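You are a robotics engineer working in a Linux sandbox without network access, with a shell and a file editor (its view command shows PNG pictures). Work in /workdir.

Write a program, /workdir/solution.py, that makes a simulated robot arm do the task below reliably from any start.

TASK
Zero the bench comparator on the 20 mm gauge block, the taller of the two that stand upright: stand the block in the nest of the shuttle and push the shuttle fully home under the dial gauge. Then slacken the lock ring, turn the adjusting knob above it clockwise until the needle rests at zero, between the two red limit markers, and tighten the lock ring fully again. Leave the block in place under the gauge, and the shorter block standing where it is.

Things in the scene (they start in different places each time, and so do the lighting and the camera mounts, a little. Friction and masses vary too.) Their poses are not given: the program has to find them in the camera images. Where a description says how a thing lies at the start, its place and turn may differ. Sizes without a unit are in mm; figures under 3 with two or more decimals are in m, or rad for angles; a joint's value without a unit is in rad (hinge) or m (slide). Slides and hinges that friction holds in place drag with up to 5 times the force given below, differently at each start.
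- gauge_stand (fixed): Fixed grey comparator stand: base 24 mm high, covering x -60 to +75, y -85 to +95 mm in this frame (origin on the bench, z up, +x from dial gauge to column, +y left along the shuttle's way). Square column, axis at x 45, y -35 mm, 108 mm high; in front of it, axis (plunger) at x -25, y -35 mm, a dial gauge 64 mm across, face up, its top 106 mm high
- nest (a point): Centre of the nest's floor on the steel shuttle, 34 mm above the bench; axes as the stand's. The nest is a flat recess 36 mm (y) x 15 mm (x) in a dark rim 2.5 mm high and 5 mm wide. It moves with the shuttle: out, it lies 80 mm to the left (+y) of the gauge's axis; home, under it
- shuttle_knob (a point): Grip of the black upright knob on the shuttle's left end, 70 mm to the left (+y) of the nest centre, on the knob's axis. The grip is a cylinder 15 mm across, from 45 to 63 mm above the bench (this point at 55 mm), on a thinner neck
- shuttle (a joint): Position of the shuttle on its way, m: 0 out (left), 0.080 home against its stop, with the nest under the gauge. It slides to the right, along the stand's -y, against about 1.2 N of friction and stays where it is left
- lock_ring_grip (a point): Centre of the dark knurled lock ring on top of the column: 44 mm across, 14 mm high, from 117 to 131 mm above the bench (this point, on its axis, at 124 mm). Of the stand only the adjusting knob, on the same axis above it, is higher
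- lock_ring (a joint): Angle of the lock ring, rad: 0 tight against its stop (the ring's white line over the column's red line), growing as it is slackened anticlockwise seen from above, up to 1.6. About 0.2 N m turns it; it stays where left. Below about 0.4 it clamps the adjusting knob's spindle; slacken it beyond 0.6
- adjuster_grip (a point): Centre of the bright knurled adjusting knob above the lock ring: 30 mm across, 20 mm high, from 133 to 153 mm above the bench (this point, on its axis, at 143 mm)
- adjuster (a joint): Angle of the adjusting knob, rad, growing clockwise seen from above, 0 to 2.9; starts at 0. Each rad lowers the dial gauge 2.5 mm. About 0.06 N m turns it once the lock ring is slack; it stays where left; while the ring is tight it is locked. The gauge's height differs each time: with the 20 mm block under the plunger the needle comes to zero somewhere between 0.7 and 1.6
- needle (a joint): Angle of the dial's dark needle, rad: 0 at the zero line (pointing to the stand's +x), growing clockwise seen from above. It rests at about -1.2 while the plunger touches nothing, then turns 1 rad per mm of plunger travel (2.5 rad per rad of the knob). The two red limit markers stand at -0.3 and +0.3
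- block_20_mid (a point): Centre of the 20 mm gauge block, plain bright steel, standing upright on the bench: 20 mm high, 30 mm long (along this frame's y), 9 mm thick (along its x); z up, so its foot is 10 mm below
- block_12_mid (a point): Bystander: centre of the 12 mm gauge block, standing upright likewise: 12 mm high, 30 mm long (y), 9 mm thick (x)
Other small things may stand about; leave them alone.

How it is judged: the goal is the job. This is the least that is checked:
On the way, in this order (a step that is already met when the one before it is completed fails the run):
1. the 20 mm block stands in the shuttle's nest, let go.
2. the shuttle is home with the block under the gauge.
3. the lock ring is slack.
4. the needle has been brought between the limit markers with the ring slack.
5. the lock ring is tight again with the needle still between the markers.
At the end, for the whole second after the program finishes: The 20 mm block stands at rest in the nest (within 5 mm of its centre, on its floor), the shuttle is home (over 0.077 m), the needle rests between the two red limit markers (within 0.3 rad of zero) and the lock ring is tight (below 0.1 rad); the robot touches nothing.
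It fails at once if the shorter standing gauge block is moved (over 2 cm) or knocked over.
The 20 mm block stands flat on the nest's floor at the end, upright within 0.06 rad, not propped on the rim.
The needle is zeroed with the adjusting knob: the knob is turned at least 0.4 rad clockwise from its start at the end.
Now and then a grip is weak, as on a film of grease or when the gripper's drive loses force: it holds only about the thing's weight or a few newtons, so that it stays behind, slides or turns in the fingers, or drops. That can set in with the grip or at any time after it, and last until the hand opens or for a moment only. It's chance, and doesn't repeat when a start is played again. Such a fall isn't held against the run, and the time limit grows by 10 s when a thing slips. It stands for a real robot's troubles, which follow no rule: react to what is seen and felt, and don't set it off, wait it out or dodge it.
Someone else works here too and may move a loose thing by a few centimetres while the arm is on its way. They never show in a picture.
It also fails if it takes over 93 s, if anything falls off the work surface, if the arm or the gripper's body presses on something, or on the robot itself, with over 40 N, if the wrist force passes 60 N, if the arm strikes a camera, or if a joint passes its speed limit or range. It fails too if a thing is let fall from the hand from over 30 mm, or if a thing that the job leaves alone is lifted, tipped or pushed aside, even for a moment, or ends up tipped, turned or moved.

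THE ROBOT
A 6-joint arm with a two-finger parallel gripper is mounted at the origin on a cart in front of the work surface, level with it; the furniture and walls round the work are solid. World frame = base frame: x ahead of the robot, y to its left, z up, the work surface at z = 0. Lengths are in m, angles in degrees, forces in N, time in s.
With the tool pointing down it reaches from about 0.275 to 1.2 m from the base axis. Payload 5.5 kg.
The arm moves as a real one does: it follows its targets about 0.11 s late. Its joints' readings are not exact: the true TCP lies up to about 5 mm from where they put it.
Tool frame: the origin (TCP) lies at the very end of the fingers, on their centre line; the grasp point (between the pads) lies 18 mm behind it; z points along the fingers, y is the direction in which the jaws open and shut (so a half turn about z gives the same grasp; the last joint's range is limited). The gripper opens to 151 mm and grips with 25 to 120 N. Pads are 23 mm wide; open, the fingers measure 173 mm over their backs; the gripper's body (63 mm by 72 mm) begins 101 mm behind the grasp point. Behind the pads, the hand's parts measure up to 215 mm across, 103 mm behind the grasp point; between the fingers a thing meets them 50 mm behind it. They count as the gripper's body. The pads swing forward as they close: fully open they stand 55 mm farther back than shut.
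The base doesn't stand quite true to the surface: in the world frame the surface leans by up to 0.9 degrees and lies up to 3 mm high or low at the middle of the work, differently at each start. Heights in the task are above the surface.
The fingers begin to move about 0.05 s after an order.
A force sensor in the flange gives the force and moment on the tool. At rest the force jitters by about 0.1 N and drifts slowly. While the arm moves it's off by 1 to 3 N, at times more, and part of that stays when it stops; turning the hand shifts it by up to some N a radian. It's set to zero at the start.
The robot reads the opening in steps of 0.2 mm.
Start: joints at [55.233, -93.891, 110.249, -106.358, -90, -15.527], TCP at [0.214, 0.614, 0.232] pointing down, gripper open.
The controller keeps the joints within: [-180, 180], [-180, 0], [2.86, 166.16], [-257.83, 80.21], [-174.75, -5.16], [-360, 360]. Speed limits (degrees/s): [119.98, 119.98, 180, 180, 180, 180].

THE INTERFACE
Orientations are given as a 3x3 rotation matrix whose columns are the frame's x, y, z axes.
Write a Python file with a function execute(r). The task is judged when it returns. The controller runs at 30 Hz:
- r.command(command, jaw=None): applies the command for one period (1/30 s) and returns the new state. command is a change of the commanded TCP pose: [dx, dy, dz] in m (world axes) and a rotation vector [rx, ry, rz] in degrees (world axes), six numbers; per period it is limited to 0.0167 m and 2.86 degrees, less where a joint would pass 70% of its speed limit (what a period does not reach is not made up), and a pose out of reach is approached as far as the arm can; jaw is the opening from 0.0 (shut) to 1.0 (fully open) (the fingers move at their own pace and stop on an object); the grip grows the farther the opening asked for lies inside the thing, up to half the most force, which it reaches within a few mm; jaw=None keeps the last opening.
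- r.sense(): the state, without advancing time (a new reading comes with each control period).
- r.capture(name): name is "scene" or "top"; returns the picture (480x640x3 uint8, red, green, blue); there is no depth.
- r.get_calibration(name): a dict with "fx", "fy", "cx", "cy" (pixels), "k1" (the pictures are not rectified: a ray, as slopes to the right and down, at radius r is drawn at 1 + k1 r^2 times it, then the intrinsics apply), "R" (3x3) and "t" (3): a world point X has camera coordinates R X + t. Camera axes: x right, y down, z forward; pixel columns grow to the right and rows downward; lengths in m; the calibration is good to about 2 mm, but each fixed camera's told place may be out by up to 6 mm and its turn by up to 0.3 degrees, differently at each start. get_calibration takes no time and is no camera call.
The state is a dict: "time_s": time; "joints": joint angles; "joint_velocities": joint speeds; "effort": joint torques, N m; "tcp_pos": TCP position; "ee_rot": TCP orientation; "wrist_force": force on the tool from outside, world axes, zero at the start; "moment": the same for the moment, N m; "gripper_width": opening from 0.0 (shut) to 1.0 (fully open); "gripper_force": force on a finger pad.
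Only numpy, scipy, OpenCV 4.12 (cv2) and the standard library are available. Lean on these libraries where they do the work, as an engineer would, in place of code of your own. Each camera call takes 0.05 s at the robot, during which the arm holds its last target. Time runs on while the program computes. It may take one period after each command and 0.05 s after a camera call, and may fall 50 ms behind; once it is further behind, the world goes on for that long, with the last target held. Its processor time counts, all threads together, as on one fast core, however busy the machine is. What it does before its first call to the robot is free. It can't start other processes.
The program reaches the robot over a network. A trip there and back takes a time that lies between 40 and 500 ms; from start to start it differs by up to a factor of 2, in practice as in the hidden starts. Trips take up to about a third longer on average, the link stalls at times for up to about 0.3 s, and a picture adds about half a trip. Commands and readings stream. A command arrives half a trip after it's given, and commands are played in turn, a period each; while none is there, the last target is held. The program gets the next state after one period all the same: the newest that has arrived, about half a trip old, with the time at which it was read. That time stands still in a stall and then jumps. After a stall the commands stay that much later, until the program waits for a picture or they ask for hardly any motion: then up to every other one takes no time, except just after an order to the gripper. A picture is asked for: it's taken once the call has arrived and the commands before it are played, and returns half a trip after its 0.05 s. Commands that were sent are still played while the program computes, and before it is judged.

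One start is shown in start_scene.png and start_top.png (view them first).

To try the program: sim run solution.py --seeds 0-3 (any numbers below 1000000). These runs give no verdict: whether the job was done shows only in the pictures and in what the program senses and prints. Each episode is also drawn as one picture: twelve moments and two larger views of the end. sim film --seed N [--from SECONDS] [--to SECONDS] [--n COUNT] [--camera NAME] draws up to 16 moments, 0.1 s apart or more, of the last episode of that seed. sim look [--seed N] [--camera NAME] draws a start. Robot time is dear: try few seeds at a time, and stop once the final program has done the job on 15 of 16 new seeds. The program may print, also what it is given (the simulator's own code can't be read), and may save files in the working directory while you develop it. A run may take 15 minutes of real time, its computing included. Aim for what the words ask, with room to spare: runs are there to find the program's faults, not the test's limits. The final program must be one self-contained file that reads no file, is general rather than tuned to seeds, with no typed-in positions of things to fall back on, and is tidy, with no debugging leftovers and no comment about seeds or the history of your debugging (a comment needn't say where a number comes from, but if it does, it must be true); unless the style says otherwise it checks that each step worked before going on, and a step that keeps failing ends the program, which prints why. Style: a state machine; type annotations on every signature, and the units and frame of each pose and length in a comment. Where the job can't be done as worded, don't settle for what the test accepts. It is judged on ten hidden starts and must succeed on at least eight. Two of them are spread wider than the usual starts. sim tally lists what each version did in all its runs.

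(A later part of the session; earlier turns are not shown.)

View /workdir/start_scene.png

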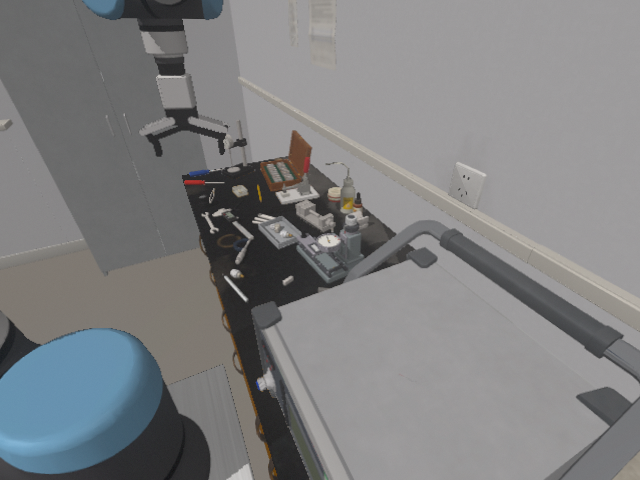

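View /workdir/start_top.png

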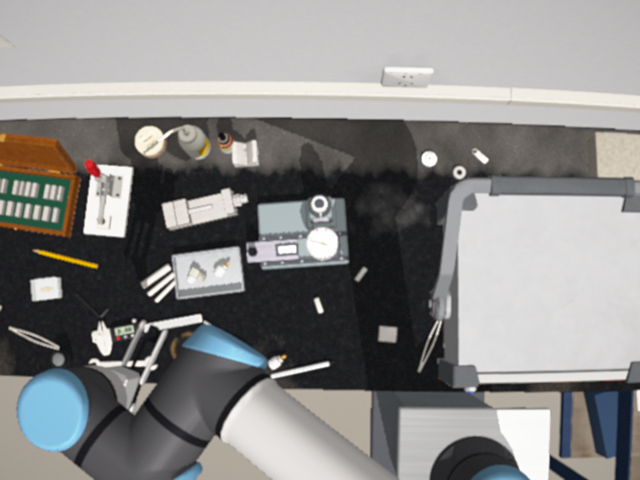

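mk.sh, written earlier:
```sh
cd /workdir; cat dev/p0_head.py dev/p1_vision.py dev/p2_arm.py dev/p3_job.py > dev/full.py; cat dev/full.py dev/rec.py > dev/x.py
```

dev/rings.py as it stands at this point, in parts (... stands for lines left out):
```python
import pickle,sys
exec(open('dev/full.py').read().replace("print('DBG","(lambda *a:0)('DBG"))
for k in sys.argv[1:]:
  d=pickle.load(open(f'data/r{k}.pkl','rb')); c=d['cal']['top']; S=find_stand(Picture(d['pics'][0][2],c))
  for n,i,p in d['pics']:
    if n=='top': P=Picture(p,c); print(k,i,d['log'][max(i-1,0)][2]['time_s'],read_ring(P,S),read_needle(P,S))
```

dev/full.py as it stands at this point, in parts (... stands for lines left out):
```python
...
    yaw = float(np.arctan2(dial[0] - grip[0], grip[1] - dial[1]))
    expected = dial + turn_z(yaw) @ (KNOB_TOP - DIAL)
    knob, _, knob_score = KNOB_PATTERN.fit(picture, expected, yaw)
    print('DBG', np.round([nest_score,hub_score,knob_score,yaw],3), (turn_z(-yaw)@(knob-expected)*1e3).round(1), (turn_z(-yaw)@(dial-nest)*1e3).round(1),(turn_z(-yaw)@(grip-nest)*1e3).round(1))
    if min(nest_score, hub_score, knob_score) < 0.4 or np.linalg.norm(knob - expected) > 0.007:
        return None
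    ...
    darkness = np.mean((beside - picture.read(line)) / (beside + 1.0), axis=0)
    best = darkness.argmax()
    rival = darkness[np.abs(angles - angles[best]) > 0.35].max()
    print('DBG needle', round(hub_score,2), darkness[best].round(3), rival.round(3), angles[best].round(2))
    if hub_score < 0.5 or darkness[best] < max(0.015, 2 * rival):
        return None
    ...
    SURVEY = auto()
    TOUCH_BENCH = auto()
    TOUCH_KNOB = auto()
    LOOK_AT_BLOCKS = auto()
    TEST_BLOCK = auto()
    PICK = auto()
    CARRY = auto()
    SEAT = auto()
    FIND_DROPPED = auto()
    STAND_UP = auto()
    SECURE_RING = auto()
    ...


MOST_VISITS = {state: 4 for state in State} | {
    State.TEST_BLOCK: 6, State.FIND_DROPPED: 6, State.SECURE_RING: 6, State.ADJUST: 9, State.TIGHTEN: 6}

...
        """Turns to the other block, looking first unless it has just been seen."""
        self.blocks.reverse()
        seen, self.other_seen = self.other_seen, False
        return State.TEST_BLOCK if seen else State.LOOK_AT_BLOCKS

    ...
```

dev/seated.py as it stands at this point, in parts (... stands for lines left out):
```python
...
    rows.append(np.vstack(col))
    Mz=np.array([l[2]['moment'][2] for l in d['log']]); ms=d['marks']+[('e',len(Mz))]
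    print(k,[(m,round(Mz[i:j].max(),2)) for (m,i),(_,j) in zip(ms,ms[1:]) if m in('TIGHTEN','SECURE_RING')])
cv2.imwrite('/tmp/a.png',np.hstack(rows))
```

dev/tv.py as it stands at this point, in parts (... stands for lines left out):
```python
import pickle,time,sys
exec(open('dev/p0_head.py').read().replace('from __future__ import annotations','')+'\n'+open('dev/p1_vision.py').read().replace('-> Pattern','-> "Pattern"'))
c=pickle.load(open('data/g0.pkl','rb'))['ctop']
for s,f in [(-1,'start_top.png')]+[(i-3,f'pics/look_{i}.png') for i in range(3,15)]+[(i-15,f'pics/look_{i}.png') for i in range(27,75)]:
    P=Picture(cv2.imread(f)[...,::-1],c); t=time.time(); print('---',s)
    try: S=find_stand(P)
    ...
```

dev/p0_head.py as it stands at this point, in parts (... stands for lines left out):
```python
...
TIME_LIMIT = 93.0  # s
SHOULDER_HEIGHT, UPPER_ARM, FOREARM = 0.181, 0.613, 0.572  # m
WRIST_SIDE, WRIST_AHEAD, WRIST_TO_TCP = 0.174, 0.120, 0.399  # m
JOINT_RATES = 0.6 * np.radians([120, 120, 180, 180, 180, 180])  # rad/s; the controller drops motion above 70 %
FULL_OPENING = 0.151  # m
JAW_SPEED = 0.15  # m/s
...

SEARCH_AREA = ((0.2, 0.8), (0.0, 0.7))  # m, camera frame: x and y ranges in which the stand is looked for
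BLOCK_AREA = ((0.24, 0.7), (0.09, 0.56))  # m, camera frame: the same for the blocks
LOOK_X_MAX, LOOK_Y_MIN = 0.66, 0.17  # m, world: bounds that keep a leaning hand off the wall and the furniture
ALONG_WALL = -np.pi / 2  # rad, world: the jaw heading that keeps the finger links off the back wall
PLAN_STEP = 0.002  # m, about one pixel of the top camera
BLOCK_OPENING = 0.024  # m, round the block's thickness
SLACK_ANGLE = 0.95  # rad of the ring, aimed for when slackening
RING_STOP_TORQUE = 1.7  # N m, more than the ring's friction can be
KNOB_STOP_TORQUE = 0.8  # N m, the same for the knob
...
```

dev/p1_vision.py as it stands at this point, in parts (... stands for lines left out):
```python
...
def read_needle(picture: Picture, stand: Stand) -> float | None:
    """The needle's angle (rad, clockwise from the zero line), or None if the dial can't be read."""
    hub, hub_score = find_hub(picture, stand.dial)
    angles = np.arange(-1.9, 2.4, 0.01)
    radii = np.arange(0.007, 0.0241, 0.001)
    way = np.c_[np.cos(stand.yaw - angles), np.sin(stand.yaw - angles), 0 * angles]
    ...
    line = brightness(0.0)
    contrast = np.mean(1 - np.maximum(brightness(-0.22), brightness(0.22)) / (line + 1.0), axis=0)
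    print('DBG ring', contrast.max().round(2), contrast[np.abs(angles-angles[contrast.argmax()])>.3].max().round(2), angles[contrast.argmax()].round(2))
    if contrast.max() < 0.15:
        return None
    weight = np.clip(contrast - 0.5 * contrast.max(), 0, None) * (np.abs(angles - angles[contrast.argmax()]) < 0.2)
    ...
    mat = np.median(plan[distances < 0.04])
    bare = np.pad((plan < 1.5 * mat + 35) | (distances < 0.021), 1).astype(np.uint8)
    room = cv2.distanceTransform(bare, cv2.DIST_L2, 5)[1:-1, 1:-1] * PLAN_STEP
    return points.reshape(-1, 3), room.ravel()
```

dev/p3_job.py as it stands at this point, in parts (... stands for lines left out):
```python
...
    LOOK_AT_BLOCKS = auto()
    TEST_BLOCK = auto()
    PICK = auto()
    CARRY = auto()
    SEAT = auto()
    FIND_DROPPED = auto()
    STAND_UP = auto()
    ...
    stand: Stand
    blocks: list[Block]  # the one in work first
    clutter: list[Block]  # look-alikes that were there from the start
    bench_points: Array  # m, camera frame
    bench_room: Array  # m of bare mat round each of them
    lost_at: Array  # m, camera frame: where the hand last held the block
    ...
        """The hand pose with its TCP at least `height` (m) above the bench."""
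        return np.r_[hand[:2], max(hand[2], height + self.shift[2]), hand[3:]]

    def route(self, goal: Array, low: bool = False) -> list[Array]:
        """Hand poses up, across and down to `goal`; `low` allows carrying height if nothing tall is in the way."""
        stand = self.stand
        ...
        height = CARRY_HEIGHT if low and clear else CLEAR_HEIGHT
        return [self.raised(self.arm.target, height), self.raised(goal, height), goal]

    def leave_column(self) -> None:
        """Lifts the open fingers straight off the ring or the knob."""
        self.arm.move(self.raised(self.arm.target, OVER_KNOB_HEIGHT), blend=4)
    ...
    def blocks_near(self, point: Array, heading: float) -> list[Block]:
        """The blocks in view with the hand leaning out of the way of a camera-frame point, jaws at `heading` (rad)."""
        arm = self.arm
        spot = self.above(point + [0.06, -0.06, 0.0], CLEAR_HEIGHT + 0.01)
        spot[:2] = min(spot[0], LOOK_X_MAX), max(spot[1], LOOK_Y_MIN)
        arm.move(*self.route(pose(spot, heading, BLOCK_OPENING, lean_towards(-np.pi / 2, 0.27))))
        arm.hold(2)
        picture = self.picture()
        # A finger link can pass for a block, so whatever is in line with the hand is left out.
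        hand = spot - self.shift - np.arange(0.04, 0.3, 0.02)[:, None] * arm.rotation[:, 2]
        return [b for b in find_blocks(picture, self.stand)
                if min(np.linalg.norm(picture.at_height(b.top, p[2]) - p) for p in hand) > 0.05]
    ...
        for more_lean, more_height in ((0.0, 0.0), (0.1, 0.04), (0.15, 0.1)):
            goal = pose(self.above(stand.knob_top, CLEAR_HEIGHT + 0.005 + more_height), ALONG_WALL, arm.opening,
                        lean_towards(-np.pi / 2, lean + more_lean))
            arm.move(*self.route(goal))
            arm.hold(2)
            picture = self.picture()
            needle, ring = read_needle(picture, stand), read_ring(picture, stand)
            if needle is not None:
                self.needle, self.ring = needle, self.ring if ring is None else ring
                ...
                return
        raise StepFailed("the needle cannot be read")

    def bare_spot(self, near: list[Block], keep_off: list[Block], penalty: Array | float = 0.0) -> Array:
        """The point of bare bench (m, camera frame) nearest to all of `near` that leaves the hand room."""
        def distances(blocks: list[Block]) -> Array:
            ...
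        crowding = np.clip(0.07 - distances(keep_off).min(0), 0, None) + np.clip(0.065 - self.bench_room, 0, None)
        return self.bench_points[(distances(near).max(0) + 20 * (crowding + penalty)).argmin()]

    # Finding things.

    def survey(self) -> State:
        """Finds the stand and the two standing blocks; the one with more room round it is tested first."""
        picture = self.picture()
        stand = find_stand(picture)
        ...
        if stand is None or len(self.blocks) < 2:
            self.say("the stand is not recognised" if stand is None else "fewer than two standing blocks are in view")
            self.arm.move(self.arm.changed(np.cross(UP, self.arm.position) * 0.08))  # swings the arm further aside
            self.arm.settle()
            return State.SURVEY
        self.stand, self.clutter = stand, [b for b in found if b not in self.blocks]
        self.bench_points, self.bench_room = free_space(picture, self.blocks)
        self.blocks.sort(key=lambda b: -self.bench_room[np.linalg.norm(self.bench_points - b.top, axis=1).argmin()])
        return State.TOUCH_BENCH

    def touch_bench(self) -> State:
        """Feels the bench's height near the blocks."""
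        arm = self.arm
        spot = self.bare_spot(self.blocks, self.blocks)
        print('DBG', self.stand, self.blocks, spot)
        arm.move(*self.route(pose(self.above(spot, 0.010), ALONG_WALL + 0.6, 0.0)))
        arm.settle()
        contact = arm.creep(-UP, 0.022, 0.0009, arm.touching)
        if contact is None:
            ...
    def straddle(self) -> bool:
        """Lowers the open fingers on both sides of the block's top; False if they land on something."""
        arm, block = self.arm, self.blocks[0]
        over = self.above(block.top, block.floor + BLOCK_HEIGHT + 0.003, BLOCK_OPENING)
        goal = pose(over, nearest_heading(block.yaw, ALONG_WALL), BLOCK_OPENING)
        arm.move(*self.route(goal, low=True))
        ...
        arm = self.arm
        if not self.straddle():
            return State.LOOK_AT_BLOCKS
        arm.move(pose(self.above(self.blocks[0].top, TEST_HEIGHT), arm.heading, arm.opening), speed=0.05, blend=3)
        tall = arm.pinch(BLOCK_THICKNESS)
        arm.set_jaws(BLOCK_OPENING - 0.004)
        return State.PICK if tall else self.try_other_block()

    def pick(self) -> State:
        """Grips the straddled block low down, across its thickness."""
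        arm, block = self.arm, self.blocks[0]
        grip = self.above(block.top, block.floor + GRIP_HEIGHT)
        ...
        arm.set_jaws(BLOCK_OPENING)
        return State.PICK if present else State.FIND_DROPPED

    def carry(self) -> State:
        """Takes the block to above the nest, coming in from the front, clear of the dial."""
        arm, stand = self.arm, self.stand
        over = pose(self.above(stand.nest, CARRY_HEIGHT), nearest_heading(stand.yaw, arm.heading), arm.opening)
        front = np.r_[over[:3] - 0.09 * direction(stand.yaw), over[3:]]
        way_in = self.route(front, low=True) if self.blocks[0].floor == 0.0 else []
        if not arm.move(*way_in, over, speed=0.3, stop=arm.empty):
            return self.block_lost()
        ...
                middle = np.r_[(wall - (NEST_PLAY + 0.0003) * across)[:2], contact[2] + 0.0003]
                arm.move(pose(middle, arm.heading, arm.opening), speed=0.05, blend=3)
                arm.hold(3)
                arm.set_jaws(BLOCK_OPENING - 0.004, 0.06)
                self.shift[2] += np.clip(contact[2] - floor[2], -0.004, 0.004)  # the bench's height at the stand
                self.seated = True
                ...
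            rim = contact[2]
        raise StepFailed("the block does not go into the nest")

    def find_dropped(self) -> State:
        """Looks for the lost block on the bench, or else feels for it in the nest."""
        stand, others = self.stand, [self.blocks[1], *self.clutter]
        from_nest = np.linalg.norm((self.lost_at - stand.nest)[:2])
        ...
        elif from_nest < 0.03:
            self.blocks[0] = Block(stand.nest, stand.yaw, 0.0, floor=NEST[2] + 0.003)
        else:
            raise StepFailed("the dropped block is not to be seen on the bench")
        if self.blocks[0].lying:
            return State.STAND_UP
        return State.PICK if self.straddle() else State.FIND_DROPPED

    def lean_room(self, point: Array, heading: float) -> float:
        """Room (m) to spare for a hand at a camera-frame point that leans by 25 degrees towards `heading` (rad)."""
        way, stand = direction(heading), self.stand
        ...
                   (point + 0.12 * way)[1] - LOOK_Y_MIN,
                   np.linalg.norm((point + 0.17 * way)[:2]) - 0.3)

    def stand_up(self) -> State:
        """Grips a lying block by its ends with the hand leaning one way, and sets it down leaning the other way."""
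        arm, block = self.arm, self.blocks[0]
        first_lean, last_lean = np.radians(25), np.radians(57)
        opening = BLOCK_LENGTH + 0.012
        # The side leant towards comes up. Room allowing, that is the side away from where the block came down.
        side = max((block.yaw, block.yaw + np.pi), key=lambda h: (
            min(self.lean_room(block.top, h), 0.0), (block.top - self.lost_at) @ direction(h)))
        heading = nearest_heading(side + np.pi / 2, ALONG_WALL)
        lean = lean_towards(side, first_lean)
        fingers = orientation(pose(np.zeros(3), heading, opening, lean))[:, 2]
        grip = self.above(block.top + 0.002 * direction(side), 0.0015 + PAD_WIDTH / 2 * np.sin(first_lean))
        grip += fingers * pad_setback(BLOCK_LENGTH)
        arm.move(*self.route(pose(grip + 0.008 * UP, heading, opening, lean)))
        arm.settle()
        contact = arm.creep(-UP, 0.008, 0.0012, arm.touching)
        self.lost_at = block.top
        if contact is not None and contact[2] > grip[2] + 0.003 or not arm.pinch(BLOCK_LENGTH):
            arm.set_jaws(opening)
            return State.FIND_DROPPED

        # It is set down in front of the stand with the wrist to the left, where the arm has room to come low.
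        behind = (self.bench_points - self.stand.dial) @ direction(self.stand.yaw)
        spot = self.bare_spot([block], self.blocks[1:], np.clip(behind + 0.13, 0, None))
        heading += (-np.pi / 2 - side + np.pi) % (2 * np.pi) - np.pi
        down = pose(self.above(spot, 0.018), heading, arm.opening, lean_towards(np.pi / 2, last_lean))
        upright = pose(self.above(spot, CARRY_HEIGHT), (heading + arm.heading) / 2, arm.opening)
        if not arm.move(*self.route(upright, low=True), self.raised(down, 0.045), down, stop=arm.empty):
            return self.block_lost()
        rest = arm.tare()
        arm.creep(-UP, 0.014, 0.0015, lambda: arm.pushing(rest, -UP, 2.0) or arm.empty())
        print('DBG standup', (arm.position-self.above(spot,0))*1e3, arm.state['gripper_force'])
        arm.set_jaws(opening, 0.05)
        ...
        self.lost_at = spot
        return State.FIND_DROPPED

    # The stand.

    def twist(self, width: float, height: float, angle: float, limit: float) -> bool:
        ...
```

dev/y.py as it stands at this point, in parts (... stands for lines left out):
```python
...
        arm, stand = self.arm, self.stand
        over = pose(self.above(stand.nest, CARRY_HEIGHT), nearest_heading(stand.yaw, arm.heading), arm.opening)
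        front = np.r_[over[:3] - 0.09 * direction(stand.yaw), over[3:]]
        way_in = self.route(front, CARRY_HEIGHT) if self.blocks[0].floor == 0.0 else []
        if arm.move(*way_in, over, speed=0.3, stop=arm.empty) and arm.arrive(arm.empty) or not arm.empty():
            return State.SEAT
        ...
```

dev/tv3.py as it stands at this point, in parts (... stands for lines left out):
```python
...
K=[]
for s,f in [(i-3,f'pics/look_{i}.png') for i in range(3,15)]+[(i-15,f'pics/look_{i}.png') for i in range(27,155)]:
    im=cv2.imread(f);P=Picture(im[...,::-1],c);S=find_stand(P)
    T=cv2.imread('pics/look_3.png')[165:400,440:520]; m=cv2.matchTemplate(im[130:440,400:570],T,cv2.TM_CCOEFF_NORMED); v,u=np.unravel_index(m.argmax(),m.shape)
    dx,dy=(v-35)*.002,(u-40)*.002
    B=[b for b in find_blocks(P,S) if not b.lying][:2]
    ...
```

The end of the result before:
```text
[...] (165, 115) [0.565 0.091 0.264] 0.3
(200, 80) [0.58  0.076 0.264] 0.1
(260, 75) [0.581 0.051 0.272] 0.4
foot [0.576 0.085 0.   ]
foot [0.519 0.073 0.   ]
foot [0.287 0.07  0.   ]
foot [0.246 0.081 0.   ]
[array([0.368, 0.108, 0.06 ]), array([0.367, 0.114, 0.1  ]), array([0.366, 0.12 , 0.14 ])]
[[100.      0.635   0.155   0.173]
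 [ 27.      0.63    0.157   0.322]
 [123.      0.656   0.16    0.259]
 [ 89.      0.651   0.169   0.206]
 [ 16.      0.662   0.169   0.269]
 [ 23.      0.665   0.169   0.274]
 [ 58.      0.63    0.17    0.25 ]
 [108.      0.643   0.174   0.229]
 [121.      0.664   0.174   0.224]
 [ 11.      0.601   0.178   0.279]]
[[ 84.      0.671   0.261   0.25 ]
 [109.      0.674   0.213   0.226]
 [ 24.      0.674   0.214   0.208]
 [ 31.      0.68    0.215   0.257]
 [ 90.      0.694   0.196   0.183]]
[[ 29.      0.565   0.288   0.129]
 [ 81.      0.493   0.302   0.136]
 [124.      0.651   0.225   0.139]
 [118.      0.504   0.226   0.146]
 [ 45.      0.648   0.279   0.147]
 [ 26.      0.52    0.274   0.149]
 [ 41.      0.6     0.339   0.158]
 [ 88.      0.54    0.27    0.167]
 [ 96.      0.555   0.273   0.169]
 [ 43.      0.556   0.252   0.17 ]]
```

```bash
cd /workdir; cat > dev/ringtest.py <<'E'
import pickle,sys
exec(open('dev/full.py').read().replace("print('DBG","(lambda *a:0)('DBG"))
def rr(picture,stand,radii,red):
    centre = np.r_[stand.knob_top[:2], RING_TOP]; angles = np.arange(-0.4, 1.8, 0.01)
    def b(shift):
        h = stand.yaw + np.pi + angles + shift
        return picture.read(centre + radii[:, None, None] * np.c_[np.cos(h), np.sin(h), 0 * angles])
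    c=red(b(0)-np.maximum(b(-.22),b(.22)),b(0)); i=c.argmax()
    return '%5.2f %.2f/%.2f |'%(angles[i],c[i],c[abs(angles-angles[i])>.3].max())
for k in (2,9,10,12,15,16):
  d=pickle.load(open(f'data/r{k}.pkl','rb')); c=d['cal']['top']; S=find_stand(Picture(d['pics'][0][2],c))
  for n,i,p in d['pics'][1:]:
    P=Picture(p,c); m=[m for m,j in d['marks'] if j<i][-1]
    if m in('LOOK_AT_BLOCKS','FIND_DROPPED','TEST_BLOCK','PICK'): continue
    R=np.arange(.018,.0211,.001)
    print(k,'%-12s'%m,rr(P,S,R,lambda d,l:(d/(l+1)).mean(0)),rr(P,S,R,lambda d,l:(d/(l+1)).min(0)),rr(P,S,R+.001,lambda d,l:(d/(l+1)).mean(0)),rr(P,S,R+.001,lambda d,l:(d/(l+1)).min(0)))
E
python3 dev/ringtest.py
```

```text
2 PLACE         0.61 0.44/-0.00 |  0.62 0.42/-0.02 |  0.61 0.43/0.01 |  0.61 0.40/-0.01 |
2 SLACKEN       1.24 0.24/0.01 |  1.21 0.11/0.00 |  1.24 0.16/0.00 |  1.20 0.04/-0.01 |
2 ADJUST        1.20 0.20/-0.00 |  1.20 0.14/-0.01 |  1.16 0.16/0.03 |  1.16 0.12/-0.03 |
2 ADJUST        1.21 0.21/-0.00 |  1.20 0.14/-0.01 |  1.20 0.16/-0.00 |  1.16 0.12/-0.03 |
2 ADJUST        1.21 0.19/0.01 |  1.20 0.13/-0.00 |  1.16 0.16/0.00 |  1.16 0.12/-0.01 |
2 ADJUST        1.20 0.22/0.01 |  1.20 0.13/-0.01 |  1.16 0.17/0.01 |  1.16 0.12/-0.01 |
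2 ADJUST        1.21 0.19/-0.00 |  1.20 0.14/-0.01 |  1.16 0.16/-0.01 |  1.16 0.12/-0.02 |
2 TIGHTEN       0.04 0.43/-0.04 |  0.05 0.41/-0.10 |  0.04 0.42/0.01 |  0.05 0.42/-0.10 |
9 SECURE_RING   0.50 0.44/0.05 |  0.50 0.42/0.04 |  0.51 0.46/0.06 |  0.50 0.43/0.04 |
9 SLACKEN       0.86 0.32/0.02 |  0.87 0.24/0.00 |  0.87 0.36/0.03 |  0.88 0.27/-0.02 |
9 ADJUST        0.97 0.27/0.01 |  0.96 0.24/-0.00 |  0.97 0.29/0.03 |  0.96 0.24/0.00 |
9 ADJUST        1.02 0.35/0.01 |  1.02 0.32/-0.01 |  1.03 0.38/0.03 |  1.04 0.34/-0.03 |
9 INSPECT       0.03 0.40/0.00 |  0.03 0.37/-0.05 |  0.03 0.41/0.03 |  0.03 0.41/-0.03 |
10 SECURE_RING   0.52 0.29/0.04 |  0.50 0.25/0.02 |  0.52 0.29/0.03 |  0.51 0.24/0.02 |
10 SLACKEN       0.92 0.34/0.02 |  0.93 0.33/-0.00 |  0.92 0.33/0.01 |  0.90 0.30/-0.00 |
10 ADJUST        1.00 0.36/0.00 |  1.00 0.34/-0.00 |  1.00 0.34/-0.00 |  0.98 0.30/-0.01 |
10 ADJUST        1.04 0.36/0.03 |  1.02 0.34/0.02 |  1.02 0.34/0.03 |  1.01 0.29/0.02 |
10 ADJUST        1.07 0.35/0.03 |  1.07 0.34/0.01 |  1.07 0.33/0.03 |  1.03 0.28/0.02 |
10 INSPECT       0.03 0.41/0.01 |  0.03 0.40/0.00 |  0.03 0.40/0.00 |  0.02 0.34/-0.02 |
12 SECURE_RING   0.75 0.30/0.14 |  0.74 0.26/0.08 |  0.75 0.26/0.17 |  0.74 0.14/0.14 |
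12 SLACKEN       0.92 0.31/0.01 |  0.90 0.27/0.00 |  0.93 0.27/0.04 |  0.93 0.15/-0.01 |
12 ADJUST        0.98 0.29/0.01 |  0.98 0.24/0.01 |  0.97 0.25/0.06 |  0.96 0.13/-0.01 |
12 ADJUST        1.05 0.29/0.00 |  1.03 0.23/-0.00 |  1.05 0.26/-0.01 |  1.04 0.17/-0.02 |
12 ADJUST        1.09 0.31/0.00 |  1.11 0.27/-0.00 |  1.09 0.27/-0.02 |  1.07 0.16/-0.03 |
12 INSPECT       0.03 0.29/0.00 |  0.03 0.28/-0.09 |  0.03 0.27/0.05 |  0.05 0.20/-0.02 |
15 SECURE_RING   0.23 0.36/0.12 |  0.23 0.34/0.03 |  0.24 0.34/0.18 |  0.25 0.26/0.13 |
15 SECURE_RING   1.30 0.19/0.06 |  1.31 0.16/-0.01 |  1.30 0.21/0.11 |  1.30 0.19/-0.02 |
15 SECURE_RING   0.23 0.38/0.07 |  0.23 0.36/0.00 |  0.23 0.35/0.13 |  0.25 0.28/0.03 |
15 SECURE_RING   0.27 0.15/0.09 |  0.27 0.06/0.01 |  1.31 0.14/0.06 |  1.34 0.07/-0.05 |
15 SLACKEN       0.92 0.26/0.06 |  0.92 0.07/0.03 |  0.92 0.15/0.08 |  1.39 0.02/0.01 |
15 SLACKEN       1.32 0.13/0.05 |  1.36 0.11/0.01 |  1.30 0.17/0.10 |  1.34 0.13/0.05 |
15 ADJUST        0.97 0.30/0.03 |  0.95 0.23/0.01 |  0.97 0.23/0.01 |  0.96 0.08/-0.02 |
15 ADJUST        1.04 0.17/0.02 |  1.06 -0.00/-0.03 |  0.55 0.05/0.05 |  0.54 0.03/-0.10 |
15 ADJUST        1.09 0.11/0.02 |  1.14 0.03/0.00 |  1.13 0.06/0.03 |  1.17 0.00/0.00 |
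15 INSPECT       0.01 0.34/0.09 |  0.01 0.33/-0.02 |  0.02 0.33/0.19 |  0.01 0.29/0.12 |
16 SECURE_RING   0.27 0.26/0.07 |  0.27 0.23/-0.01 |  0.27 0.23/0.21 |  0.27 0.16/0.02 |
16 SECURE_RING   0.24 0.29/0.00 |  0.24 0.28/-0.03 |  0.23 0.28/0.05 |  0.24 0.25/-0.02 |
16 SLACKEN       0.94 0.33/0.01 |  0.94 0.30/-0.00 |  0.94 0.30/0.02 |  0.94 0.22/-0.01 |
16 ADJUST        0.99 0.35/-0.00 |  0.97 0.30/-0.01 |  0.98 0.31/0.00 |  0.95 0.21/-0.03 |
16 ADJUST        1.04 0.33/-0.02 |  1.04 0.29/-0.03 |  1.03 0.29/-0.01 |  0.99 0.18/-0.04 |
16 ADJUST        1.10 0.34/0.01 |  1.08 0.29/0.00 |  1.08 0.30/0.00 |  1.04 0.18/-0.01 |
16 INSPECT       0.00 0.34/-0.00 |  0.02 0.31/-0.01 |  0.00 0.35/0.01 |  0.00 0.35/-0.00 |
```

```bash
cd /workdir; python3 - <<'E'
import pickle,cv2,numpy as np
exec(open('dev/full.py').read().replace("print('DBG needle'","print('N'").replace("print('DBG","(lambda *a:0)('DBG"))
d=pickle.load(open('data/r15.pkl','rb'));c=d['cal']['top'];P=Picture(d['pics'][0][2],c);S=find_stand(P);u,v=P.pixels(S.dial).astype(int)
ims=[]
for n,i,p in d['pics']:
    read_needle(Picture(p,c),S); ims.append(cv2.resize(p[v-24:v+24,u-24:u+24,::-1],None,fx=6,fy=6,interpolation=cv2.INTER_CUBIC))
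ims+=[ims[0]*0]*(12-len(ims))
cv2.imwrite('/tmp/a.png',np.vstack([np.hstack(ims[:6]),np.hstack(ims[6:12])]))
E
```

View /tmp/a.png

```text
N 0.98 0.12 0.042 -1.21
N 0.99 0.138 0.07 -1.3
N 0.99 0.196 0.07 -1.21
N 0.98 0.121 0.005 -1.21
N 0.99 0.102 0.069 -1.29
N 0.99 0.196 0.07 -1.21
N 0.99 0.14 0.07 -1.3
N 0.99 0.193 0.068 -1.21
N 0.99 0.071 0.071 -1.05
N 0.99 0.194 0.073 -1.02
N 0.99 0.134 0.009 -0.08
N 0.99 0.143 0.009 -0.08
```

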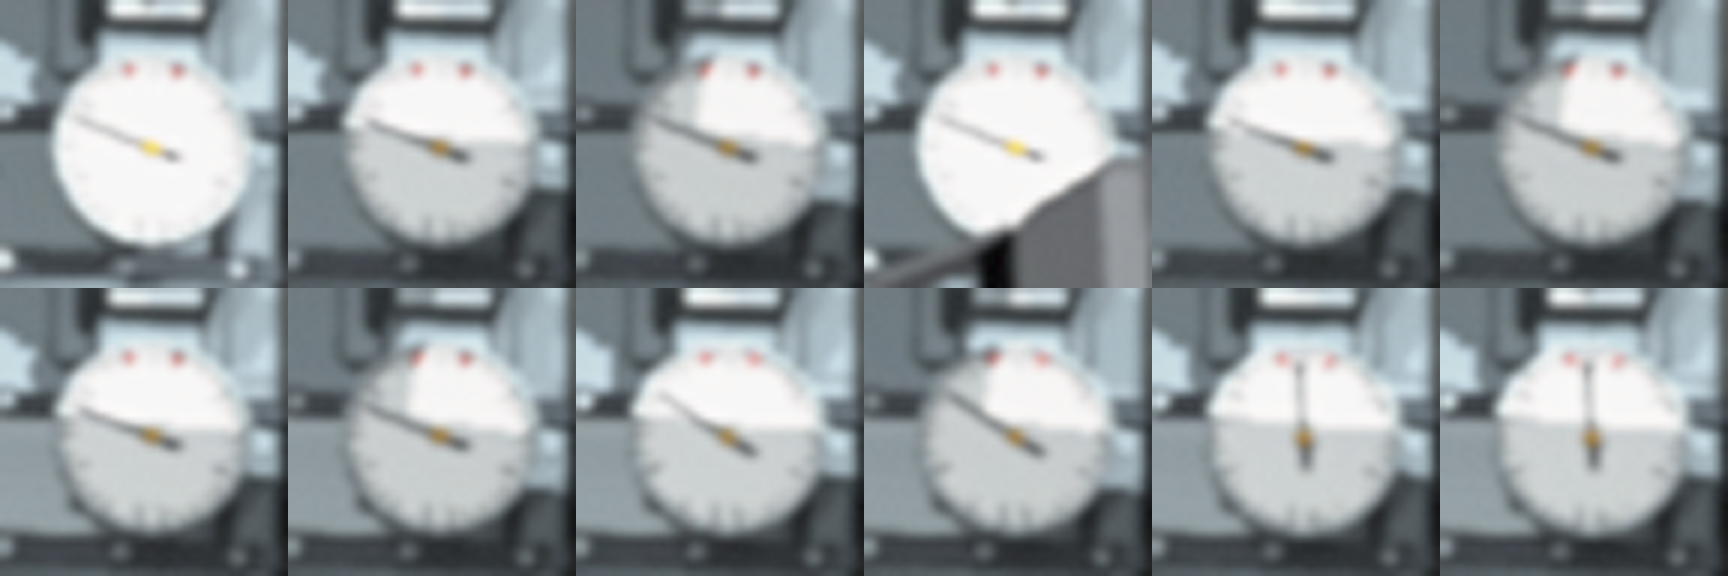

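```bash
cd /workdir; cat > dev/p2b_room.py <<'E'
@dataclass
class Obstacle:
    """An upright box with rounded sides; lengths in m, world frame."""

    centre: Array
    yaw: float  # rad
    half_size: tuple[float, float]
    top: float
    radius: float = 0.0

    def distance(self, points: Array) -> Array:
        """How far (m) world points lie beside or above it; negative inside."""
        beyond = np.abs((points[:, :2] - self.centre[:2]) @ turn_z(self.yaw)[:2, :2]) - self.half_size
        beside = np.linalg.norm(np.maximum(beyond, 0), axis=1) + np.minimum(beyond.max(1), 0) - self.radius
        return np.maximum(beside, points[:, 2] - self.top)


# The room's fixed furniture, which the hand keeps off: the instrument case, its handle in three parts, the wall.
FURNITURE = [Obstacle(np.array([x0 + x1, y0 + y1]) / 2, 0.0, ((x1 - x0) / 2, (y1 - y0) / 2), top)
             for x0, x1, y0, y1, top in ((0.22, 0.585, -0.4, 0.086, 0.205), (0.335, 0.40, -0.4, 0.116, 0.17),
                                         (0.40, 0.48, -0.4, 0.108, 0.23), (0.48, 0.595, -0.4, 0.103, 0.275),
                                         (0.75, 1.0, -1.0, 1.5, 2.0))]


def hand_outline(hand: Array) -> Array:
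    """Points (m, world) on the outside of the fingers, links, body and flange for a hand pose."""
    jaw = hand[6] / 2
    back = np.r_[0.0:0.13:0.01, 0.13:0.34:0.02] + 1e-4  # m behind the fingertips
    stations = [0.0, 0.03, 0.04, 0.06, 0.125, 0.22, 0.28]
    half_y = np.interp(back, stations, [jaw + FINGER_THICKNESS, jaw + 0.014, jaw + 0.032, jaw + 0.032, 0.04, 0.04, 0.05])
    half_x = np.interp(back, stations, [PAD_WIDTH / 2, PAD_WIDTH / 2, 0.024, 0.024, 0.032, 0.032, 0.05])
    side = np.linspace(-1, 1, 7)
    u, v = np.r_[side, side, -np.ones(7), np.ones(7)], np.r_[-np.ones(7), np.ones(7), side, side]
    local = np.stack(np.broadcast_arrays(half_x[:, None] * u, half_y[:, None] * v,
                                         -back[:, None] - pad_setback(hand[6])), -1)
    return hand[:3] + local.reshape(-1, 3) @ orientation(hand).T


def clearance(hand: Array, obstacles: list[Obstacle]) -> float:
    """The least gap (m) between the hand and the obstacles, or between the wrist and the arm's inner reach."""
    points = hand_outline(hand)
    wrist = hand[:3] - WRIST_TO_TCP * orientation(hand)[:, 2]
    return float(min(np.hypot(*wrist[:2]) - INNER_REACH, *(o.distance(points).min() for o in obstacles)))


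@dataclass
class Grasp:
    """A way to take a standing block."""

    heading: float  # rad, world: of the jaw axis
    lengthwise: bool = False  # by its ends, not across its thickness
    lean: float = 0.0  # rad about the jaw axis

    @property
    def plain(self) -> bool:
        """Whether the block can go into the nest held this way."""
        return not self.lengthwise and self.lean == 0.0

    @property
    def width(self) -> float:
        """The block's size (m) between the jaws."""
        return BLOCK_LENGTH if self.lengthwise else BLOCK_THICKNESS

    def hand(self, point: Array, opening: float | None = None) -> Array:
        """The hand pose (open, or at `opening` in m) whose pads reach down to a point (m, world) in the block."""
        opening = self.width + BLOCK_GAP if opening is None else opening
        overlap = min((BLOCK_THICKNESS if self.lengthwise else BLOCK_LENGTH) / 2, PAD_WIDTH / 2 * np.cos(self.lean))
        hand = pose(point + UP * overlap * np.tan(abs(self.lean)), self.heading, opening,
                    self.lean * direction(self.heading)[:2])
        hand[:3] += orientation(hand)[:, 2] * pad_setback(self.width)
        return hand


E
sed -i 's#dev/p2_arm.py dev/p3_job.py#dev/p2_arm.py dev/p2b_room.py dev/p3_job.py#' dev/mk.sh
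python3 - <<'E'
def sub(f,*pairs):
    s=open(f).read()
    for a,b in pairs:
        assert s.count(a)==1,(f,a,s.count(a))
        s=s.replace(a,b)
    open(f,'w').write(s)
sub('dev/p0_head.py',
("BLOCK_OPENING = 0.024  # m, round the block's thickness\n","BLOCK_GAP = 0.014  # m by which the open jaws are wider than the block\nROOM = 0.015  # m of clearance asked of the hand when it travels\n"),
("LOOK_X_MAX, LOOK_Y_MIN = 0.66, 0.17  # m, world: bounds that keep a leaning hand off the wall and the furniture\n",""),
("JOINT_RATES =","INNER_REACH = 0.275  # m, the least distance of the wrist from the base's axis\nJOINT_RATES ="))
sub('dev/p1_vision.py',
("np.arange(-1.9, 2.4, 0.01)","np.arange(-1.55, 1.4, 0.01)  # short of half a turn, so that the needle's tail stays out"),
("np.arange(-0.4, 1.8, 0.01)","np.arange(-0.3, 1.3, 0.01)"),("contrast.max() < 0.15","contrast.max() < 0.2"))
s=open('dev/p3_job.py').read()
def between(a,b): return s[s.index(a):s.index(b)]
sub('dev/p3_job.py',
("    CARRY = auto()\n","    MOVE_OUT = auto()\n    CARRY = auto()\n"),
("    bench_points: Array","    grasp: Grasp  # for the block in work\n    bench_points: Array"),
(between("    def route(self","    def leave_column"),'''    def obstacles(self, *blocks: Block) -> list[Obstacle]:
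        """The furniture, the parts of the stand and the given blocks."""
        stand, level = self.stand, self.shift[2]

        def at(local: Array) -> Array:
            return stand.dial + self.shift + turn_z(stand.yaw) @ (np.r_[local[:2], 0.0] - DIAL)

        base = np.array(BASE_CORNERS)
        shuttle = stand.nest + self.shift
        along = direction(stand.yaw + np.pi / 2)
        return [*FURNITURE,
                Obstacle(at(base.mean(0)), stand.yaw, tuple(np.ptp(base, axis=0) / 2), level + 0.028),
                Obstacle(at(DIAL), 0.0, (0.0, 0.0), level + 0.107, 0.033),
                Obstacle(at((DIAL + KNOB_TOP) / 2), stand.yaw, (0.035, 0.018), level + 0.108),
                Obstacle(at(KNOB_TOP), 0.0, (0.0, 0.0), level + KNOB_TOP[2], 0.032),
                Obstacle(shuttle + 0.03 * along, stand.yaw, (0.02, 0.054), level + 0.037),
                Obstacle(shuttle + 0.07 * along, 0.0, (0.0, 0.0), level + 0.063, SHUTTLE_KNOB_WIDTH / 2),
                *(Obstacle(b.top + self.shift, b.yaw, (BLOCK_THICKNESS / 2, BLOCK_LENGTH / 2), level + BLOCK_HEIGHT)
                  for b in blocks)]

    def route(self, goal: Array, lowest: float = CLEAR_HEIGHT) -> list[Array]:
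        """Hand poses up, across and down to `goal`, at the first height from `lowest` (m) up that leaves room."""
        obstacles = self.obstacles()

        def gaps(start: Array, end: Array) -> list[float]:
            return [clearance(hand, obstacles) for hand in np.linspace(start, end, 9)]

        for height in (lowest, CLEAR_HEIGHT, 0.21, 0.25):
            start, end = self.raised(self.arm.target, height), self.raised(goal, height)
            if min(gaps(start, end)) > ROOM:
                break
        return [start, end, goal]

    def roomy_above(self, hand: Array) -> Array:
        """The hand pose, raised as far as it takes to have room."""
        options = [self.raised(hand, height) for height in np.arange(CLEAR_HEIGHT, 0.27, 0.02)]
        return max(options, key=lambda option: min(clearance(option, FURNITURE), ROOM + 0.002))

'''),
("""        spot = self.above(point + [0.06, -0.06, 0.0], CLEAR_HEIGHT + 0.01)
        spot[:2] = min(spot[0], LOOK_X_MAX), max(spot[1], LOOK_Y_MIN)
        arm.move(*self.route(pose(spot, heading, BLOCK_OPENING, lean_towards(-np.pi / 2, 0.27))))
""","""        spot = self.above(point + [0.06, -0.06, 0.0], CLEAR_HEIGHT + 0.01)
        spot[:2] = min(spot[0], 0.66), max(spot[1], 0.18)  # off the wall and the furniture
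        goal = pose(spot, heading, BLOCK_THICKNESS + BLOCK_GAP, lean_towards(-np.pi / 2, 0.27))
        arm.move(*self.route(self.roomy_above(goal)))
"""),
("hand = spot - self.shift - np.arange","hand = arm.target[:3] - self.shift - np.arange"),
("""            arm.move(*self.route(goal))
            arm.hold(2)
            picture = self.picture()
            needle""","""            arm.move(*self.route(self.roomy_above(goal)))
            arm.hold(2)
            picture = self.picture()
            needle"""),
(between("    def bare_spot","    # Finding things."),'''    def bare_spots(self, near: list[Block], keep_off: list[Block]) -> Array:
        """Points of the bench (m, camera frame), 2 cm apart: first those with room that are close to all of `near`."""
        points, room = self.bench_points[::10, ::10].reshape(-1, 3), self.bench_room[::10, ::10].ravel()

        def distances(blocks: list[Block]) -> Array:
            return np.array([np.linalg.norm((points - b.top)[:, :2], axis=1) for b in blocks])

        crowding = np.clip(0.07 - distances(keep_off).min(0), 0, None) + np.clip(0.065 - room, 0, None)
        return points[np.argsort(distances(near).max(0) + 20 * crowding)]

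    def room_for(self, hand: Array, other: Block) -> float:
        """Clearance (m) of a low hand pose from the obstacles, the `other` block and the things on the bench."""
        outline = hand_outline(hand) - self.shift
        cells = (outline[outline[:, 2] < 0.03, :2] - self.bench_points[0, 0, :2]) / PLAN_STEP
        things = ndimage.map_coordinates(self.bench_room, cells.T, order=1).min(initial=1.0)
        return min(clearance(hand, self.obstacles(other)), things + 0.002)

    def choose_grasp(self, block: Block, other: Block) -> Grasp:
        """The plain grasp if there is room for it, else the one with the most room."""
        options = [Grasp(nearest_heading(block.yaw + lengthwise * np.pi / 2, ALONG_WALL), lengthwise, lean)
                   for lengthwise in (False, True) for lean in (0.0, -0.3, 0.3, -0.55, 0.55)]

        def merit(grasp: Grasp) -> float:
            room = self.room_for(grasp.hand(self.above(block.top, GRIP_HEIGHT)), other)
            return min(room, 0.01) + 0.004 * grasp.plain - 0.003 * abs(grasp.lean)

        return max(options, key=merit) if block.floor == 0.0 else options[0]

'''),
("""the one with more room round it is tested first.""","""the one that leaves the hand more room is tested first."""),
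("""        self.blocks.sort(key=lambda b: -self.bench_room[np.linalg.norm(self.bench_points - b.top, axis=1).argmin()])
""","""        rooms = [self.room_for(Grasp(block.yaw).hand(self.above(block.top, GRIP_HEIGHT)), other)
                 for block, other in (self.blocks, self.blocks[::-1])]
        if rooms[1] > rooms[0]:
            self.blocks.reverse()
"""),
("spot = self.bare_spot(self.blocks, self.blocks)","spot = self.bare_spots(self.blocks, self.blocks)[0]"),
(between("        over = self.above(block.top, block.floor + BLOCK_HEIGHT","        arm.settle()\n        if arm.creep(-UP, 0.0055"),'''        self.grasp = self.choose_grasp(*self.blocks)
        print('DBG grasp', self.grasp, self.room_for(self.grasp.hand(self.above(block.top, GRIP_HEIGHT)), self.blocks[1]))
        over = self.grasp.hand(self.above(block.top, block.floor + BLOCK_HEIGHT + 0.003))
        arm.move(*self.route(over, CARRY_HEIGHT))
'''),
("""        arm.move(pose(self.above(self.blocks[0].top, TEST_HEIGHT), arm.heading, arm.opening), speed=0.05, blend=3)
        tall = arm.pinch(BLOCK_THICKNESS)
        arm.set_jaws(BLOCK_OPENING - 0.004)
""","""        goal = self.grasp.hand(self.above(self.blocks[0].top, TEST_HEIGHT))
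        arm.move(goal, speed=0.05, blend=3)
        tall = arm.pinch(self.grasp.width)
        arm.set_jaws(goal[6])
"""),
(between('        """Grips the straddled block low down','    def carry(self'),'''        """Grips the straddled block low down."""
        arm, block = self.arm, self.blocks[0]
        goal = self.grasp.hand(self.above(block.top, block.floor + GRIP_HEIGHT))
        if block.floor == 0.0:
            arm.move(goal, speed=0.06, blend=3)
        elif arm.creep(-UP, arm.target[2] - goal[2], 0.0012, arm.touching) is not None:
            raise StepFailed("the block has fallen over on the stand")
        self.lost_at = block.top
        present = arm.pinch(self.grasp.width)
        if arm.pad_force >= FIRM_GRIP:
            return State.CARRY if self.grasp.plain else State.MOVE_OUT
        self.say("the grip is weak" if present else "there is nothing between the fingers")
        arm.set_jaws(goal[6])
        return State.PICK if present else State.FIND_AGAIN

    def set_down(self, hand_over: Callable[[Array], Array]) -> State:
        """Lets the held block go on open bench; `hand_over` gives the pose 8 mm above it for a camera-frame point."""
        arm, other = self.arm, self.blocks[1]
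        opening = arm.opening + BLOCK_GAP
        for spot in self.bare_spots(self.blocks[:1], [other])[:80]:
            goal = hand_over(spot)
            picking = [Grasp(heading).hand(self.above(spot, GRIP_HEIGHT)) for heading in (0.0, np.pi / 2)]
            if all(self.room_for(hand, other) > ROOM for hand in (np.r_[goal[:6], opening], *picking)):
                break
        else:
            raise StepFailed("there is no room to set the block down")
        if not arm.move(*self.route(goal, CARRY_HEIGHT), speed=0.3, stop=arm.empty):
            return self.block_lost()
        rest = arm.tare()
        arm.creep(-UP, 0.013, 0.0015, lambda: arm.pushing(rest, -UP, 2.0) or arm.empty())
        print('DBG setdown', (arm.position-goal[:3])*1e3, arm.state['gripper_force'])
        arm.set_jaws(opening, 0.05)
        arm.move(arm.changed(0.03 * UP), speed=0.2, blend=4)
        self.lost_at = spot
        return State.FIND_AGAIN

    def move_out(self) -> State:
        """Takes a block that stood too cramped for the plain grasp to open bench."""
        return self.set_down(lambda spot: self.grasp.hand(self.above(spot, GRIP_HEIGHT + 0.008), self.arm.opening))

'''),
("self.route(front, low=True)","self.route(front, CARRY_HEIGHT)"),
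("arm.set_jaws(BLOCK_OPENING - 0.004, 0.06)","arm.set_jaws(BLOCK_THICKNESS + BLOCK_GAP, 0.06)"),
('"""Looks for the lost block on the bench,','"""Looks for the block on the bench where it left the hand,'),
(between("    def lean_room","    # The stand."),'''    def stand_up(self) -> State:
        """Grips a lying block by its ends with the hand leaning one way, and sets it down leaning the other way."""
        arm, (block, other) = self.arm, self.blocks
        first_lean, last_lean = np.radians(25), np.radians(57)

        def gripping(side: float) -> Array:
            point = self.above(block.top + 0.002 * direction(side), 0.0015 + PAD_WIDTH / 2 * np.sin(first_lean))
            hand = pose(point, nearest_heading(side + np.pi / 2, ALONG_WALL), BLOCK_LENGTH + BLOCK_GAP,
                        lean_towards(side, first_lean))
            hand[:3] += orientation(hand)[:, 2] * pad_setback(BLOCK_LENGTH)
            return hand

        # The side leant towards comes up. Room allowing, that is the side away from where the block came down.
        side = max((block.yaw, block.yaw + np.pi), key=lambda h: (
            min(self.room_for(gripping(h), other), 0.008), (block.top - self.lost_at) @ direction(h)))
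        grip = gripping(side)
        if self.room_for(grip, other) < 0.0:
            raise StepFailed("the block has fallen over where the hand has no room")
        arm.move(*self.route(np.r_[grip[:3] + 0.008 * UP, grip[3:]]))
        arm.settle()
        contact = arm.creep(-UP, 0.008, 0.0012, arm.touching)
        self.lost_at = block.top
        if (contact is not None and contact[2] > grip[2] + 0.003) or not arm.pinch(BLOCK_LENGTH):
            arm.set_jaws(grip[6])
            return State.FIND_AGAIN
        # It is turned so that the wrist ends up on the left, where the arm has room to come low.
        heading = grip[5] + (np.pi / 2 - side) % (2 * np.pi) - np.pi
        return self.set_down(lambda spot: pose(self.above(spot, 0.017), heading, arm.opening,
                                               lean_towards(np.pi / 2, last_lean)))

'''),
("the dropped block is not to be seen","the block is not to be seen"),
)
s=open('dev/p3_job.py').read().replace("FIND_DROPPED","FIND_AGAIN").replace("def find_dropped","def find_again");open('dev/p3_job.py','w').write(s)
sub('dev/p1_vision.py',("    return points.reshape(-1, 3), room.ravel()","    return points, room"))
E
sh dev/mk.sh
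cat > dev/tplan.py <<'E'
import pickle,time,collections
exec(open('dev/full.py').read().replace("print('DBG","(lambda *a:0)('DBG"))
g=pickle.load(open('data/g0.pkl','rb'));c=g['ctop']
class R:
    def __init__(s,im): s.im=im
    def sense(s): return g['s']
    def get_calibration(s,n): return c
    def capture(s,n): return s.im
    def command(s,*a): return g['s']
T=cv2.imread('pics/look_3.png')[165:400,440:520];cnt=collections.Counter()
for s,f in [(i-3,f'pics/look_{i}.png') for i in range(3,15)]+[(i-15,f'pics/look_{i}.png') for i in range(27,155)]:
    im=cv2.imread(f);m=cv2.matchTemplate(im[130:440,400:570],T,cv2.TM_CCOEFF_NORMED); v,u=np.unravel_index(m.argmax(),m.shape)
    J=Job(R(im[...,::-1]));assert J.survey()==State.TOUCH_BENCH
    J.shift[:2]=(v-35)*.002,(u-40)*.002
    t=time.time();G=[(J.choose_grasp(a,b),a,b) for a,b in (J.blocks,J.blocks[::-1])];t=time.time()-t
    rm=[J.room_for(k.hand(J.above(a.top,.006)),b) for k,a,b in G]
    col=min(clearance(pose(J.above(J.stand.knob_top,.118),ALONG_WALL+h,.056),FURNITURE) for h in np.arange(-.7,.8,.1))
    sp=J.bare_spots(J.blocks,J.blocks)[0]; pr=J.room_for(pose(J.above(sp,0),ALONG_WALL+.6,0),J.blocks[0]); far=max(np.linalg.norm(sp-b.top) for b in J.blocks)
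    if not all(k.plain for k,_,_ in G) or min(rm)<.006 or col<.008 or pr<.02 or far>.125: print(s,[(k.lengthwise,k.lean) for k,_,_ in G],np.round(rm,3),'col',round(col,3),'probe',round(pr,3),round(far,3),round(t,3))
t=time.time();J.route(pose(np.array([.5,.3,.05]),0,.02),.056);print(time.time()-t)
E
python3 dev/tplan.py
```

```text
6 [(False, 0.0), (False, 0.0)] [0.025 0.027] col 0.031 probe -0.005 0.075 0.021
13 [(False, 0.0), (True, 0.0)] [0.027 0.013] col 0.128 probe 0.027 0.086 0.021
24 [(False, 0.0), (False, 0.0)] [0.045 0.043] col 0.006 probe 0.037 0.075 0.021
25 [(False, 0.0), (False, 0.0)] [0.027 0.018] col 0.052 probe 0.015 0.084 0.021
26 [(False, 0.0), (True, -0.3)] [0.019 0.004] col 0.107 probe 0.034 0.144 0.021
27 [(False, 0.0), (False, 0.0)] [0.079 0.049] col -0.0 probe 0.034 0.086 0.021
29 [(False, 0.0), (False, -0.55)] [ 0.063 -0.003] col 0.115 probe 0.039 0.096 0.02
30 [(False, 0.0), (False, 0.0)] [0.024 0.013] col 0.03 probe 0.026 0.148 0.02
31 [(False, 0.0), (False, 0.0)] [0.077 0.054] col -0.0 probe 0.032 0.078 0.02
34 [(False, 0.0), (False, 0.0)] [0.026 0.015] col 0.099 probe -0.003 0.145 0.022
37 [(False, 0.0), (False, 0.0)] [0.034 0.019] col 0.048 probe 0.031 0.191 0.021
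41 [(False, 0.0), (False, -0.3)] [0.064 0.027] col 0.08 probe 0.05 0.095 0.021
43 [(False, 0.3), (True, 0.0)] [0.012 0.015] col 0.085 probe 0.048 0.098 0.022
45 [(False, 0.0), (False, -0.3)] [0.056 0.022] col 0.032 probe 0.028 0.078 0.022
49 [(False, 0.0), (True, 0.0)] [0.027 0.014] col 0.104 probe 0.034 0.077 0.021
54 [(False, 0.0), (False, 0.0)] [0.036 0.019] col 0.098 probe -0.003 0.167 0.022
55 [(False, 0.0), (False, 0.0)] [0.067 0.027] col 0.015 probe 0.005 0.083 0.021
63 [(False, 0.0), (False, 0.0)] [0.019 0.018] col 0.025 probe 0.026 0.151 0.021
65 [(False, 0.0), (False, 0.0)] [0.027 0.019] col 0.128 probe -0.009 0.112 0.021
70 [(False, 0.0), (True, 0.0)] [0.019 0.01 ] col 0.013 probe 0.026 0.074 0.021
72 [(False, 0.0), (False, 0.0)] [0.027 0.019] col 0.037 probe 0.037 0.146 0.022
75 [(False, 0.0), (False, 0.0)] [0.027 0.02 ] col 0.041 probe -0.011 0.077 0.021
76 [(False, 0.0), (False, 0.0)] [0.025 0.024] col 0.139 probe 0.027 0.132 0.021
77 [(False, 0.0), (False, 0.0)] [0.027 0.02 ] col 0.077 probe 0.033 0.142 0.021
78 [(False, 0.0), (False, 0.0)] [0.039 0.019] col 0.138 probe 0.021 0.157 0.021
79 [(False, 0.0), (False, 0.0)] [0.024 0.019] col 0.085 probe 0.023 0.137 0.021
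81 [(False, 0.0), (False, 0.3)] [0.019 0.016] col 0.13 probe 0.015 0.115 0.021
87 [(False, 0.0), (False, 0.0)] [0.027 0.005] col 0.103 probe 0.03 0.082 0.022
88 [(False, 0.0), (False, 0.0)] [0.034 0.002] col 0.102 probe 0.017 0.129 0.022
90 [(False, 0.0), (False, 0.0)] [0.039 0.016] col -0.015 probe 0.02 0.073 0.021
100 [(False, 0.0), (False, 0.0)] [0.06  0.011] col 0.002 probe 0.03 0.077 0.021
109 [(False, 0.0), (False, 0.0)] [0.086 0.063] col 0.006 probe 0.023 0.076 0.021
111 [(False, 0.0), (False, 0.0)] [0.038 0.021] col 0.145 probe -0.003 0.081 0.024
117 [(False, 0.0), (False, 0.0)] [0.027 0.027] col 0.129 probe 0.023 0.137 0.023
118 [(False, 0.0), (False, 0.0)] [ 0.042 -0.012] col 0.055 probe 0.02 0.16 0.022
124 [(False, 0.0), (True, -0.3)] [ 0.096 -0.003] col 0.029 probe 0.046 0.094 0.029
137 [(False, 0.0), (False, 0.0)] [0.027 0.019] col 0.039 probe -0.009 0.083 0.022
0.014546632766723633
```

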